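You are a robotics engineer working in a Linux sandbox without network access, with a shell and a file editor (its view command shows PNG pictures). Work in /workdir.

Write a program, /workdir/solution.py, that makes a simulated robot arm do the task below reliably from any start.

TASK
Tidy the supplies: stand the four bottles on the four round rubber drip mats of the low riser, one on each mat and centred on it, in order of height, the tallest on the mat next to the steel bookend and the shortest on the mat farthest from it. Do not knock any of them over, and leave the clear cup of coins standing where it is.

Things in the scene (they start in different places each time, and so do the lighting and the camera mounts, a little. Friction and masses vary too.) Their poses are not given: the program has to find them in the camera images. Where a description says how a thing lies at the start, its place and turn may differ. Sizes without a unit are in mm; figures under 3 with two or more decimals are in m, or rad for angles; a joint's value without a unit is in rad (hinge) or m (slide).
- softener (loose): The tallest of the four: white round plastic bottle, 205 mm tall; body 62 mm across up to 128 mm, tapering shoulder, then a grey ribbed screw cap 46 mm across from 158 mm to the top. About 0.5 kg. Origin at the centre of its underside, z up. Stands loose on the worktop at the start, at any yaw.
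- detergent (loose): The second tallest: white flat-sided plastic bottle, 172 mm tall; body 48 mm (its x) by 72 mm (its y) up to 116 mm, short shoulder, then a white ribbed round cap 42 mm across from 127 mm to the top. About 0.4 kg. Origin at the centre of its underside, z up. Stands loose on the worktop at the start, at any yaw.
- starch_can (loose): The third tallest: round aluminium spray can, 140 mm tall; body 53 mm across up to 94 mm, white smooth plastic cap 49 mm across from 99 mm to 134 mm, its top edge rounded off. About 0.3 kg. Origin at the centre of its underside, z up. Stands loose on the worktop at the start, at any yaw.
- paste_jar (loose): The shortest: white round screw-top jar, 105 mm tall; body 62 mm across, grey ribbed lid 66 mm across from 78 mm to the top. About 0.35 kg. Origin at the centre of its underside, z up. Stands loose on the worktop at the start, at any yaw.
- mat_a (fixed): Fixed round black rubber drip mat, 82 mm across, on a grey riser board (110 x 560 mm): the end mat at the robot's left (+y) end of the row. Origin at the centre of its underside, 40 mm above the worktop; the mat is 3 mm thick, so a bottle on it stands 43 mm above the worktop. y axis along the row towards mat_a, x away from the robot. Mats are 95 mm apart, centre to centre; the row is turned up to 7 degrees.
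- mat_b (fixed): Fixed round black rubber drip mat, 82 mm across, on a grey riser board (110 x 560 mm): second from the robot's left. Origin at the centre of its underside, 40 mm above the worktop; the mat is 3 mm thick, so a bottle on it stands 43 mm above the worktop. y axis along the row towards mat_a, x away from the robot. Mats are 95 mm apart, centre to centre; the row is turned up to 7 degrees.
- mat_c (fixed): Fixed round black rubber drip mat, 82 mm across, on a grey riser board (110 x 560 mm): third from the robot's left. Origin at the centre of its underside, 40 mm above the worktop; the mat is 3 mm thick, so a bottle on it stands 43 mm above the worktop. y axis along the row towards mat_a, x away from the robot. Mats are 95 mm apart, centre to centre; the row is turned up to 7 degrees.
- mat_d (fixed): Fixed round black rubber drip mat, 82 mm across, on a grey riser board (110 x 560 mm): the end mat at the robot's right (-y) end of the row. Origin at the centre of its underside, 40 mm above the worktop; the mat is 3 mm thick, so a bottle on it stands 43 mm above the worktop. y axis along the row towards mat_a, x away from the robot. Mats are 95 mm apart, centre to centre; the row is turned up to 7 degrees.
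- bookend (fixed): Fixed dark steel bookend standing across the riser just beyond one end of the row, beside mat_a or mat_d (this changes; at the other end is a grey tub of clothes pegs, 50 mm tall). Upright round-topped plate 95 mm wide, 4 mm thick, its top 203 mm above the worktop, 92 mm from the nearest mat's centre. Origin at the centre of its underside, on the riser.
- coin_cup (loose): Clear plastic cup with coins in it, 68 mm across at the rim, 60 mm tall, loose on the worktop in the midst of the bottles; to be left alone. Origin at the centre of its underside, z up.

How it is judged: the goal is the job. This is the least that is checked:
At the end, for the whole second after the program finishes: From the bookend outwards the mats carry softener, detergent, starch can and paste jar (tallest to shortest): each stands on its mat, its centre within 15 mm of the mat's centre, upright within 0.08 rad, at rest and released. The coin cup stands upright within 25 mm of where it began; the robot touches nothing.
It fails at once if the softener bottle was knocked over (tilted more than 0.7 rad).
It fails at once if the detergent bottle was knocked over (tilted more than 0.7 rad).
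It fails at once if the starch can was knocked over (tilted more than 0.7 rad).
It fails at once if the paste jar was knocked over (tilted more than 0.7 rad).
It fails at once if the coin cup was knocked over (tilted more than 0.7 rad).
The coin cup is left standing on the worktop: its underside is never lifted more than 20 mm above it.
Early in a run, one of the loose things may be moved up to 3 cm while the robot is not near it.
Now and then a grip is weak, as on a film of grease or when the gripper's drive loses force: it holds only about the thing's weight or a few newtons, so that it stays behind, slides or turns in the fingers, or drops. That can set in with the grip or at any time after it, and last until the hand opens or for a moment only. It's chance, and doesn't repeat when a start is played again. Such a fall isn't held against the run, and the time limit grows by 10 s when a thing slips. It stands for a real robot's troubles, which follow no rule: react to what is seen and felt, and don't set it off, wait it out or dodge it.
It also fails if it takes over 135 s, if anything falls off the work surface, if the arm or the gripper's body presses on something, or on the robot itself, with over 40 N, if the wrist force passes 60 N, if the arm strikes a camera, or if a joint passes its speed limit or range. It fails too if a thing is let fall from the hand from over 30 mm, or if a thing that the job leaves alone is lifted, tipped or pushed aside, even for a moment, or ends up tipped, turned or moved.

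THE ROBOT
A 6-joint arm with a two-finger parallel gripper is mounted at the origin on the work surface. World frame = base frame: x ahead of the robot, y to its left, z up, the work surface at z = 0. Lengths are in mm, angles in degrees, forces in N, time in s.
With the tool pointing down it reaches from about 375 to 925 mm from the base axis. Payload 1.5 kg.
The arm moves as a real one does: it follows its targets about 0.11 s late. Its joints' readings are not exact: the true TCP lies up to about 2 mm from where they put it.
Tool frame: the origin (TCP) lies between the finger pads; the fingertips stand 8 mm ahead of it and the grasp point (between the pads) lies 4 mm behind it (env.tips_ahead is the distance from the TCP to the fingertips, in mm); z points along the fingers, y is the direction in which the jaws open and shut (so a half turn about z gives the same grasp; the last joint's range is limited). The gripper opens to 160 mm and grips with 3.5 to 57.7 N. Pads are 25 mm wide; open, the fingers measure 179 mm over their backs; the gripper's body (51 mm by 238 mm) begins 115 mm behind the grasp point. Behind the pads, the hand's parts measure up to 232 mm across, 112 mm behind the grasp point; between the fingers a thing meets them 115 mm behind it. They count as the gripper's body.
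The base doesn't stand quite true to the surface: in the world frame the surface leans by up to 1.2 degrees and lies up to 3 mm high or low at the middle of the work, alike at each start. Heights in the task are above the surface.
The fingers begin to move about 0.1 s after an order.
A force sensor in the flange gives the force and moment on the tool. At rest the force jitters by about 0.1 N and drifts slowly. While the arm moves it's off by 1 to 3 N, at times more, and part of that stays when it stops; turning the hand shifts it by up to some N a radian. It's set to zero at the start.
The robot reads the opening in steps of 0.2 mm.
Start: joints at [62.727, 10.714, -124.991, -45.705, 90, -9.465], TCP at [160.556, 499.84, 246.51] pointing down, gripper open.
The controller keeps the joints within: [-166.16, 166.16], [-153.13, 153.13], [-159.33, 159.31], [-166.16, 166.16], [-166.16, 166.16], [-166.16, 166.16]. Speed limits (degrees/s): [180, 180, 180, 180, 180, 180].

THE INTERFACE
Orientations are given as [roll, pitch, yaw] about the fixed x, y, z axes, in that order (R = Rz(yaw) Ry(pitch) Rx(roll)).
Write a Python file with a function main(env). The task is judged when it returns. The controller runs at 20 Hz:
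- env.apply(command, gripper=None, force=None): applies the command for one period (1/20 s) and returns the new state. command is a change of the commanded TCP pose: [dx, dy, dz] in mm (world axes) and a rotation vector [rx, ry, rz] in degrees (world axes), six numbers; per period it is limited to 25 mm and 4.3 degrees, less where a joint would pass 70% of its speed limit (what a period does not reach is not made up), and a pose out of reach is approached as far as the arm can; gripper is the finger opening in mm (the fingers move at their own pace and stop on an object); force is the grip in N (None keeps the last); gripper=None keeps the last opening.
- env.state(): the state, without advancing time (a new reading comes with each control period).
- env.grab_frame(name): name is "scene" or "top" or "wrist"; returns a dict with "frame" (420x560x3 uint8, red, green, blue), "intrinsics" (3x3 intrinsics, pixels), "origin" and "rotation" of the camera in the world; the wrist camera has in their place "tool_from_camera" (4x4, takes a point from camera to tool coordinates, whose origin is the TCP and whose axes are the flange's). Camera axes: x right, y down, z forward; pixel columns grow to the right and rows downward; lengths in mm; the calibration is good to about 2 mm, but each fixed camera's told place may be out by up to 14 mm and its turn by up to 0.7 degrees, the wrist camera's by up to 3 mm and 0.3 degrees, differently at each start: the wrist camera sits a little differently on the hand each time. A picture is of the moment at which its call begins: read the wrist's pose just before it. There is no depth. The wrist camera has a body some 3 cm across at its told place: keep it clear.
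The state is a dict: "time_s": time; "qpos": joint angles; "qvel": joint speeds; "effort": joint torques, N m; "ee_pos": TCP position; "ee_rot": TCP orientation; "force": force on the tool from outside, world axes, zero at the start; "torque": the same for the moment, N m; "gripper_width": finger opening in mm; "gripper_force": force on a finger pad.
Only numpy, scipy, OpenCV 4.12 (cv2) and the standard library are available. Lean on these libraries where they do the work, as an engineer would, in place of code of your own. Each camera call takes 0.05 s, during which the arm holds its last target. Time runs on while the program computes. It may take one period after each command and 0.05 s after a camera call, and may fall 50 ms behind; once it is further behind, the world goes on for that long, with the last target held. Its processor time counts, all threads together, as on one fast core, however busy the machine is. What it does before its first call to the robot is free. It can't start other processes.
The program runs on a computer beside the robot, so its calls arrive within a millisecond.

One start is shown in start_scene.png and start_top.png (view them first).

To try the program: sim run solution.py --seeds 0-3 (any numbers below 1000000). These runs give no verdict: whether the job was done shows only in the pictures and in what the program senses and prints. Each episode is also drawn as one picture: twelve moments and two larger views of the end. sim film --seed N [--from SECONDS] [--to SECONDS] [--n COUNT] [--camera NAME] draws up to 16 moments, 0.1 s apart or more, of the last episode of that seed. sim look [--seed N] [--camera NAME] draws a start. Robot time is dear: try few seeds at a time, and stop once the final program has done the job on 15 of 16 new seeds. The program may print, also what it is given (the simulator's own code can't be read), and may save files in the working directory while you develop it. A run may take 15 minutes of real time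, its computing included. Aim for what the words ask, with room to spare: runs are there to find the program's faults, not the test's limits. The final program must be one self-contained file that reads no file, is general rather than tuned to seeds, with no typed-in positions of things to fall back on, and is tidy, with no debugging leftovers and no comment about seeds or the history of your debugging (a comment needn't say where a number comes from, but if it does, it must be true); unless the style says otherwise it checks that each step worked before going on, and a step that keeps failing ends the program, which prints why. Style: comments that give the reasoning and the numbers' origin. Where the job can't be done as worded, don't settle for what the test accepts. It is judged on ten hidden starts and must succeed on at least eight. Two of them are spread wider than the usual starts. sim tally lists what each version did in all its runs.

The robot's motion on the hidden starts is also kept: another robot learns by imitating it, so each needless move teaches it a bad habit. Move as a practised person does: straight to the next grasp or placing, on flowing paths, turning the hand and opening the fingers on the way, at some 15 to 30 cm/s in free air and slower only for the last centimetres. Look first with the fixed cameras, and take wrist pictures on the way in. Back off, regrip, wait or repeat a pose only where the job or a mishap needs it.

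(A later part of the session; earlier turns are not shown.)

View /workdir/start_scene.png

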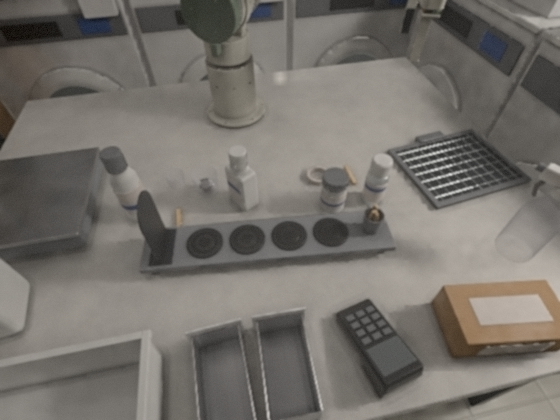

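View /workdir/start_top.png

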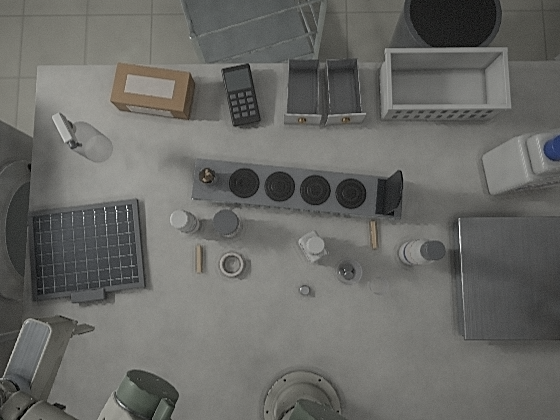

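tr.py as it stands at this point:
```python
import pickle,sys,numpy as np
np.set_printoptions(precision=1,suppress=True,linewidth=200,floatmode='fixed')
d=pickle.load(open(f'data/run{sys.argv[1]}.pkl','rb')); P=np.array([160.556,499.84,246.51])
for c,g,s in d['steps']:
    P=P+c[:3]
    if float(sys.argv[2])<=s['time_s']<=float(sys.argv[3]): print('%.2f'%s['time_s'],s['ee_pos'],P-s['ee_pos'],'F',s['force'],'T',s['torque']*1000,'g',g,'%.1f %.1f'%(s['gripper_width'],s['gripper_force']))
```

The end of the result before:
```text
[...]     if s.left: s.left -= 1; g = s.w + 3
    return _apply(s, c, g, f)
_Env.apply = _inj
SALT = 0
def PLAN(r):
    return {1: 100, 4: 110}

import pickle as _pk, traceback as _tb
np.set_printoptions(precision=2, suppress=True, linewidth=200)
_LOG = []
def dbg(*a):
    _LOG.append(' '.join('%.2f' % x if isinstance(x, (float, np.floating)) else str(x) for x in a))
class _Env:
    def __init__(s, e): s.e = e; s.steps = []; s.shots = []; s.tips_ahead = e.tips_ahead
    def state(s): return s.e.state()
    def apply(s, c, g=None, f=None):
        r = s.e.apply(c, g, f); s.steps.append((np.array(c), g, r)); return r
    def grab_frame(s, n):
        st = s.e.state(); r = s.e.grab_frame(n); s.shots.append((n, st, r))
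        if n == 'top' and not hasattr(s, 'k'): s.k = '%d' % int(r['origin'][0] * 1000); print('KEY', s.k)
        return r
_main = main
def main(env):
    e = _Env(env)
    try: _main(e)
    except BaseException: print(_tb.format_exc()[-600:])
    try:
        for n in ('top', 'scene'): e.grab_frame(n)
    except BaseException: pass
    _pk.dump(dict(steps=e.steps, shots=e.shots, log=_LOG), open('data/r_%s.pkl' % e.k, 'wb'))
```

```bash
cd /workdir; grep -v -e ' sc ' data/run29.txt | head -50; sim film --seed 29 --from 12 --to 15.6 --n 12 --camera scene; python3 tr.py 29 12 15.6 | head -80
```

```text
survey softener [494. 208.   0.] 2.34
survey detergent [ 472. -238.    0.] 1.49
survey starch can [472. -58.   0.] 2.14
survey paste jar [494. 314.   0.] 2.64
0.00 room paste jar 44.36
3.22 gripped paste jar 63.36 37.99 -2.71 77.19
3.72 slide 5.00 [0.4  0.49 0.23 0.13 0.15 0.1  0.09]
4.17 INJECT
4.32 WEAK 0.00 0.00 1.86
6.92 lying paste jar 0.67 [421.82 373.2   33.  ] 149.00
10.19 lying paste jar 0.70 [419.82 375.2   33.  ] 148.00
10.19 STAND [387.6  395.34  28.  ] -32.00 95.45
18.34 lying paste jar 0.73 [430.36 367.87  33.  ] 149.00
19.27 lying paste jar 0.73 [430.36 367.87  33.  ] 149.00
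19.27 STAND [397.79 387.44  28.  ] -31.00 86.33
27.43 lying paste jar 0.72 [441.07 359.83  33.  ] 150.00
28.34 lying paste jar 0.72 [442.07 359.83  33.  ] 150.00
28.34 STAND [409.17 378.83  28.  ] -30.00 76.95
36.44 lying paste jar 0.75 [451.96 352.08  33.  ] 151.00
39.31 lying paste jar 0.78 [452.96 352.08  33.  ] 151.00
39.31 STAND [419.73 370.5   28.  ] -29.00 68.83
47.41 lying paste jar 0.75 [464.02 345.62  33.  ] 151.00
48.30 lying paste jar 0.77 [464.02 344.62  33.  ] 152.00
48.30 STAND [430.46 362.46  28.  ] -28.00 61.96
picture: /workdir/pics/part_6_29.png
12.04 [387.5 395.6  46.5] [ 0.1 -0.3 -2.9] F [-1.1 -7.0  0.2] T [  54.7   -7.5 -129.7] g 86 85.9 0.0
12.09 [387.5 395.6  45.0] [ 0.1 -0.3 -2.8] F [-1.3 -7.1 -0.0] T [  56.5    2.9 -122.7] g 86 85.9 0.0
12.14 [387.5 395.6  43.7] [ 0.1 -0.3 -2.9] F [-1.5 -7.4  0.5] T [  62.7    0.6 -124.2] g 86 85.9 0.0
12.19 [387.5 395.6  42.4] [ 0.1 -0.2 -3.0] F [-1.3 -7.3  1.1] T [  61.4   -6.2 -132.8] g 86 85.9 0.0
12.24 [387.3 395.5  41.0] [ 0.3 -0.1 -3.0] F [-1.4 -7.5  0.6] T [  41.5   -9.3 -132.5] g 86 85.9 0.0
12.29 [387.2 395.4  39.5] [ 0.4 -0.0 -2.9] F [-1.8 -7.7  0.0] T [  46.6    7.9 -118.7] g 86 85.9 0.0
12.34 [387.2 395.4  38.1] [ 0.4 -0.0 -2.9] F [-2.2 -8.1 -0.6] T [  65.7   14.1 -144.7] g 86 85.9 0.0
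12.39 [387.3 395.4  36.7] [ 0.3 -0.1 -2.9] F [-1.8 -7.8 -0.1] T [  43.7  -18.1 -141.8] g 86 85.9 0.0
12.44 [387.4 395.5  35.3] [ 0.2 -0.2 -2.9] F [-1.8 -7.6  0.4] T [  58.6    5.7 -145.2] g 86 85.9 0.0
12.49 [387.4 395.5  33.9] [ 0.2 -0.2 -2.7] F [-1.9 -7.2  0.9] T [  40.1    0.6 -119.4] g 86 85.9 0.0
12.54 [387.4 395.5  32.4] [ 0.2 -0.1 -2.4] F [-1.8 -7.3  0.7] T [  53.9  -14.9 -131.5] g 86 85.9 0.0
12.59 [387.4 395.4  31.1] [ 0.2 -0.1 -1.9] F [-1.6 -7.0 -0.2] T [  46.8   -7.2 -140.9] g 86 85.9 0.0
12.64 [387.3 395.4  29.9] [ 0.3 -0.1 -1.4] F [-1.6 -7.7 -0.2] T [  52.8  -14.9 -131.3] g 86 85.9 0.0
12.69 [387.3 395.4  29.0] [ 0.3 -0.1 -0.8] F [-1.4 -7.8 -0.1] T [  59.2   -8.8 -141.2] g 86 85.9 0.0
12.74 [387.3 395.4  28.4] [ 0.3 -0.0 -0.4] F [-1.5 -8.1  0.1] T [  63.8  -22.9 -155.9] g 86 85.9 0.0
12.79 [387.3 395.4  28.1] [ 0.3 -0.1 -0.1] F [-1.2 -7.8  0.3] T [  45.5   -4.4 -147.8] g 86 85.9 0.0
12.84 [387.4 395.4  28.0] [ 0.2 -0.1  0.0] F [-1.1 -7.7  0.5] T [  54.2  -10.2 -138.2] g 0 85.9 0.0
12.89 [387.5 395.4  28.0] [ 0.1 -0.1 -0.0] F [-1.0 -8.2  0.7] T [  54.7   -6.0 -144.1] g 0 85.9 0.0
12.94 [387.6 395.5  28.1] [-0.0 -0.1 -0.1] F [-1.3 -7.9  0.8] T [  62.4  -16.8 -140.0] g 0 81.6 0.0
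12.99 [387.6 395.4  28.1] [-0.0 -0.1 -0.1] F [-1.5 -7.6  0.5] T [  55.0  -13.0 -139.4] g 0 73.5 0.0
13.04 [387.6 395.4  28.1] [-0.0 -0.1 -0.1] F [-1.4 -7.5  0.2] T [ 170.8  -74.1 -150.8] g 0 64.0 2.5
13.09 [387.6 395.4  28.1] [-0.0 -0.1 -0.1] F [-1.3 -7.8  0.6] T [  88.2   -3.7 -132.8] g 0 64.0 6.0
13.14 [387.6 395.4  28.1] [-0.1 -0.1  0.0] F [-1.4 -7.8  0.5] T [  69.5    8.0 -123.2] g 0 64.0 6.0
13.19 [387.6 395.4  28.1] [-0.2 -0.0  0.5] F [-1.7 -7.7  0.6] T [  79.5    4.6 -150.4] g 0 64.0 6.0
13.24 [387.6 395.4  28.1] [-0.5  0.2  1.8] F [-1.4 -8.0  0.2] T [ 101.8  -18.3 -144.5] g 0 64.0 6.0
13.29 [387.6 395.3  28.3] [-1.0  0.7  3.9] F [-0.9 -7.7 -1.0] T [ 124.3  -79.9 -121.0] g 0 64.0 6.0
13.34 [387.4 395.1  29.2] [-2.0  1.7  6.2] F [-1.0 -8.2 -2.4] T [  80.5  -43.3 -114.0] g 0 64.0 6.0
13.39 [387.0 395.0  31.3] [-3.3  2.8  8.1] F [-0.4 -7.9 -2.8] T [   4.3  -79.1 -135.2] g 0 64.0 6.0
13.44 [385.9 395.6  34.6] [-4.1  3.4  9.2] F [-0.6 -8.8 -2.1] T [  31.0  -41.1 -137.4] g 0 64.0 6.0
13.49 [384.2 396.8  38.8] [-4.5  3.4  9.3] F [-1.0 -8.7 -2.5] T [  73.5   -4.2 -140.4] g 0 64.0 6.0
13.54 [382.3 398.4  43.6] [-4.5  3.1  9.0] F [-2.1 -6.9 -2.3] T [  82.0   36.7 -132.0] g 0 64.0 6.0
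13.59 [380.2 400.0  48.5] [-4.3  2.6  8.6] F [-2.1 -7.5 -3.1] T [ 105.3   27.5 -144.6] g 0 64.0 6.0
13.64 [378.1 401.5  53.2] [-4.0  2.2  8.4] F [-1.2 -7.7 -2.7] T [  93.2   32.5 -128.4] g 0 64.0 6.0
13.69 [376.1 402.8  57.7] [-3.5  2.0  8.5] F [-1.2 -7.9 -1.8] T [  85.3   59.7 -136.1] g 0 64.0 6.0
13.74 [374.2 403.8  62.2] [-2.7  1.5  8.4] F [-1.3 -8.5 -2.5] T [  83.1   41.1 -143.2] g 0 64.0 6.0
13.79 [372.6 404.8  66.8] [-0.7  0.3  7.8] F [-2.2 -8.0 -2.2] T [  97.2   63.2 -139.1] g 0 64.0 6.0
13.84 [371.6 405.5  71.2] [ 1.9 -1.4  6.6] F [-2.2 -8.2 -1.9] T [ 101.8  126.3 -142.4] g 0 63.8 6.0
13.89 [371.9 405.6  75.3] [ 4.7 -3.3  5.1] F [-2.2 -8.1 -1.0] T [ 145.0   78.1 -141.5] g 0 63.8 6.0
13.94 [372.7 404.8  78.4] [ 7.7 -4.9  3.9] F [-2.2 -7.3 -0.9] T [ 156.8  130.3 -126.6] g 0 63.8 6.0
13.99 [375.0 403.0  80.6] [ 9.4 -5.7  3.3] F [-2.8 -6.6 -0.9] T [ 166.9  207.3 -135.5] g 0 63.8 6.0
14.04 [379.1 400.5  82.5] [ 9.4 -5.7  2.8] F [-1.4 -6.9 -1.3] T [ 124.6  132.5 -134.9] g 0 63.8 6.0
14.09 [383.6 397.8  84.0] [ 9.0 -5.6  2.4] F [-1.9 -6.8 -0.7] T [ 149.6  114.6 -122.0] g 0 63.8 6.0
14.14 [388.0 395.0  85.1] [ 8.7 -5.4  2.1] F [-1.1 -7.7 -1.8] T [ 119.0  106.4 -137.8] g 0 63.8 6.0
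14.19 [392.4 392.2  86.1] [ 8.6 -5.2  1.7] F [-2.3 -7.5 -0.6] T [ 141.4  104.6 -138.7] g 0 63.8 6.0
14.24 [396.7 389.5  86.9] [ 8.5 -5.1  1.3] F [-1.5 -7.2 -0.8] T [ 133.0  130.4 -146.0] g 0 63.8 6.0
14.29 [401.0 386.8  87.5] [ 8.4 -5.1  0.8] F [-2.5 -6.1 -0.8] T [ 145.8  132.6 -155.4] g 0 63.8 6.0
14.34 [405.2 384.1  87.9] [ 8.4 -5.0  0.2] F [-1.9 -7.2 -0.3] T [ 144.8  116.7 -150.8] g 0 63.8 6.0
14.39 [409.5 381.4  88.2] [ 8.3 -5.0 -0.6] F [-2.2 -7.3 -0.7] T [  96.6  123.9 -153.2] g 0 63.8 6.0
14.44 [414.0 379.1  88.5] [ 8.0 -5.2 -1.6] F [-2.6 -7.1 -0.6] T [ 133.1  152.1 -130.4] g 0 63.8 6.0
14.49 [418.4 376.7  88.3] [ 7.7 -5.4 -2.4] F [-3.0 -6.9  0.4] T [ 125.4  175.3 -148.5] g 0 63.8 6.0
14.54 [422.8 374.4  87.9] [ 7.0 -5.4 -3.1] F [-2.8 -6.9  2.6] T [ 140.8  283.2 -134.8] g 0 63.8 6.0
14.59 [427.2 372.3  87.4] [ 5.5 -5.2 -3.5] F [-3.8 -5.6  3.3] T [ 233.3  252.6 -134.0] g 0 63.8 6.0
14.64 [430.9 369.9  86.2] [ 3.9 -4.0 -3.1] F [-3.3 -5.8  3.3] T [ 236.9  126.1 -124.2] g 0 63.8 6.0
14.69 [433.5 367.5  84.6] [ 2.4 -2.3 -1.9] F [-1.9 -7.8  3.7] T [ 177.5   65.3 -131.6] g 0 63.8 6.0
14.74 [435.0 365.7  83.2] [ 1.2 -0.7 -0.6] F [-1.7 -7.1  2.7] T [ 129.5   63.6 -137.2] g 0 63.8 6.0
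14.79 [435.7 364.8  82.3] [0.6 0.1 0.2] F [-2.3 -7.1  1.9] T [ 140.3   83.7 -133.9] g 0 63.8 6.0
14.84 [436.0 364.5  82.0] [0.4 0.3 0.5] F [-2.6 -7.2  2.2] T [ 127.7  156.9 -141.4] g 94 63.8 6.0
14.89 [436.0 364.5  82.0] [0.4 0.4 0.5] F [-3.0 -7.4  1.5] T [  78.1  125.7 -131.6] g 94 63.8 6.0
14.94 [435.9 364.3  81.9] [0.4 0.6 0.6] F [-2.5 -7.5 -0.0] T [  62.9   14.5 -147.2] g 94 68.3 0.0
14.99 [435.9 364.1  81.8] [0.5 0.7 0.7] F [-2.3 -7.8  0.1] T [  43.9    4.8 -137.0] g 94 76.4 0.0
15.04 [436.0 364.4  82.0] [0.4 0.5 0.5] F [-2.2 -7.6  0.4] T [  62.5  -12.3 -144.2] g 94 85.7 0.0
15.09 [436.0 364.4  81.9] [0.3 0.5 0.6] F [-2.0 -7.7  0.2] T [  64.5   -5.3 -137.6] g 94 91.1 0.0
15.14 [436.1 364.3  81.9] [0.3 0.6 0.6] F [-1.5 -7.9 -0.0] T [  56.7   -8.0 -139.3] g 94 93.1 0.0
15.19 [436.1 364.4  82.0] [0.3 0.4 0.5] F [-1.9 -7.7  0.1] T [  57.4   -6.0 -142.3] g 94 93.7 0.0
15.24 [436.1 364.5  82.0] [0.3 0.4 0.5] F [-1.8 -7.7  0.1] T [  58.3   -9.4 -140.0] g 94 93.9 0.0
15.29 [436.1 364.5  82.0] [0.3 0.4 0.5] F [-1.9 -7.8 -0.1] T [  40.6  -12.8 -150.3] g 94 94.0 0.0
15.34 [436.1 364.5  82.0] [0.3 0.3 0.5] F [-2.2 -7.7  0.3] T [  60.1    3.5 -147.9] g 94 94.0 0.0
15.39 [436.1 364.6  82.0] [0.3 0.3 0.5] F [-2.0 -7.4  0.1] T [  69.2   -1.2 -138.6] g 94 94.0 0.0
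15.44 [436.1 364.6  82.0] [0.2 0.3 0.5] F [-2.0 -7.9 -0.1] T [  56.7  -17.8 -148.5] g 94 94.0 0.0
15.49 [436.1 364.6  82.0] [0.3 0.3 0.5] F [-2.1 -7.7 -0.0] T [  65.7  -16.3 -133.9] g 94 94.0 0.0
15.54 [436.1 364.6  82.0] [0.3 0.2 0.5] F [-2.2 -7.5 -0.1] T [  62.6    1.7 -136.8] g 94 94.0 0.0
15.59 [436.1 364.6  82.1] [0.2 0.2 0.4] F [-2.1 -8.1 -0.0] T [  69.7    2.4 -150.6] g 94 94.0 0.0
```

View /workdir/pics/part_6_29.png

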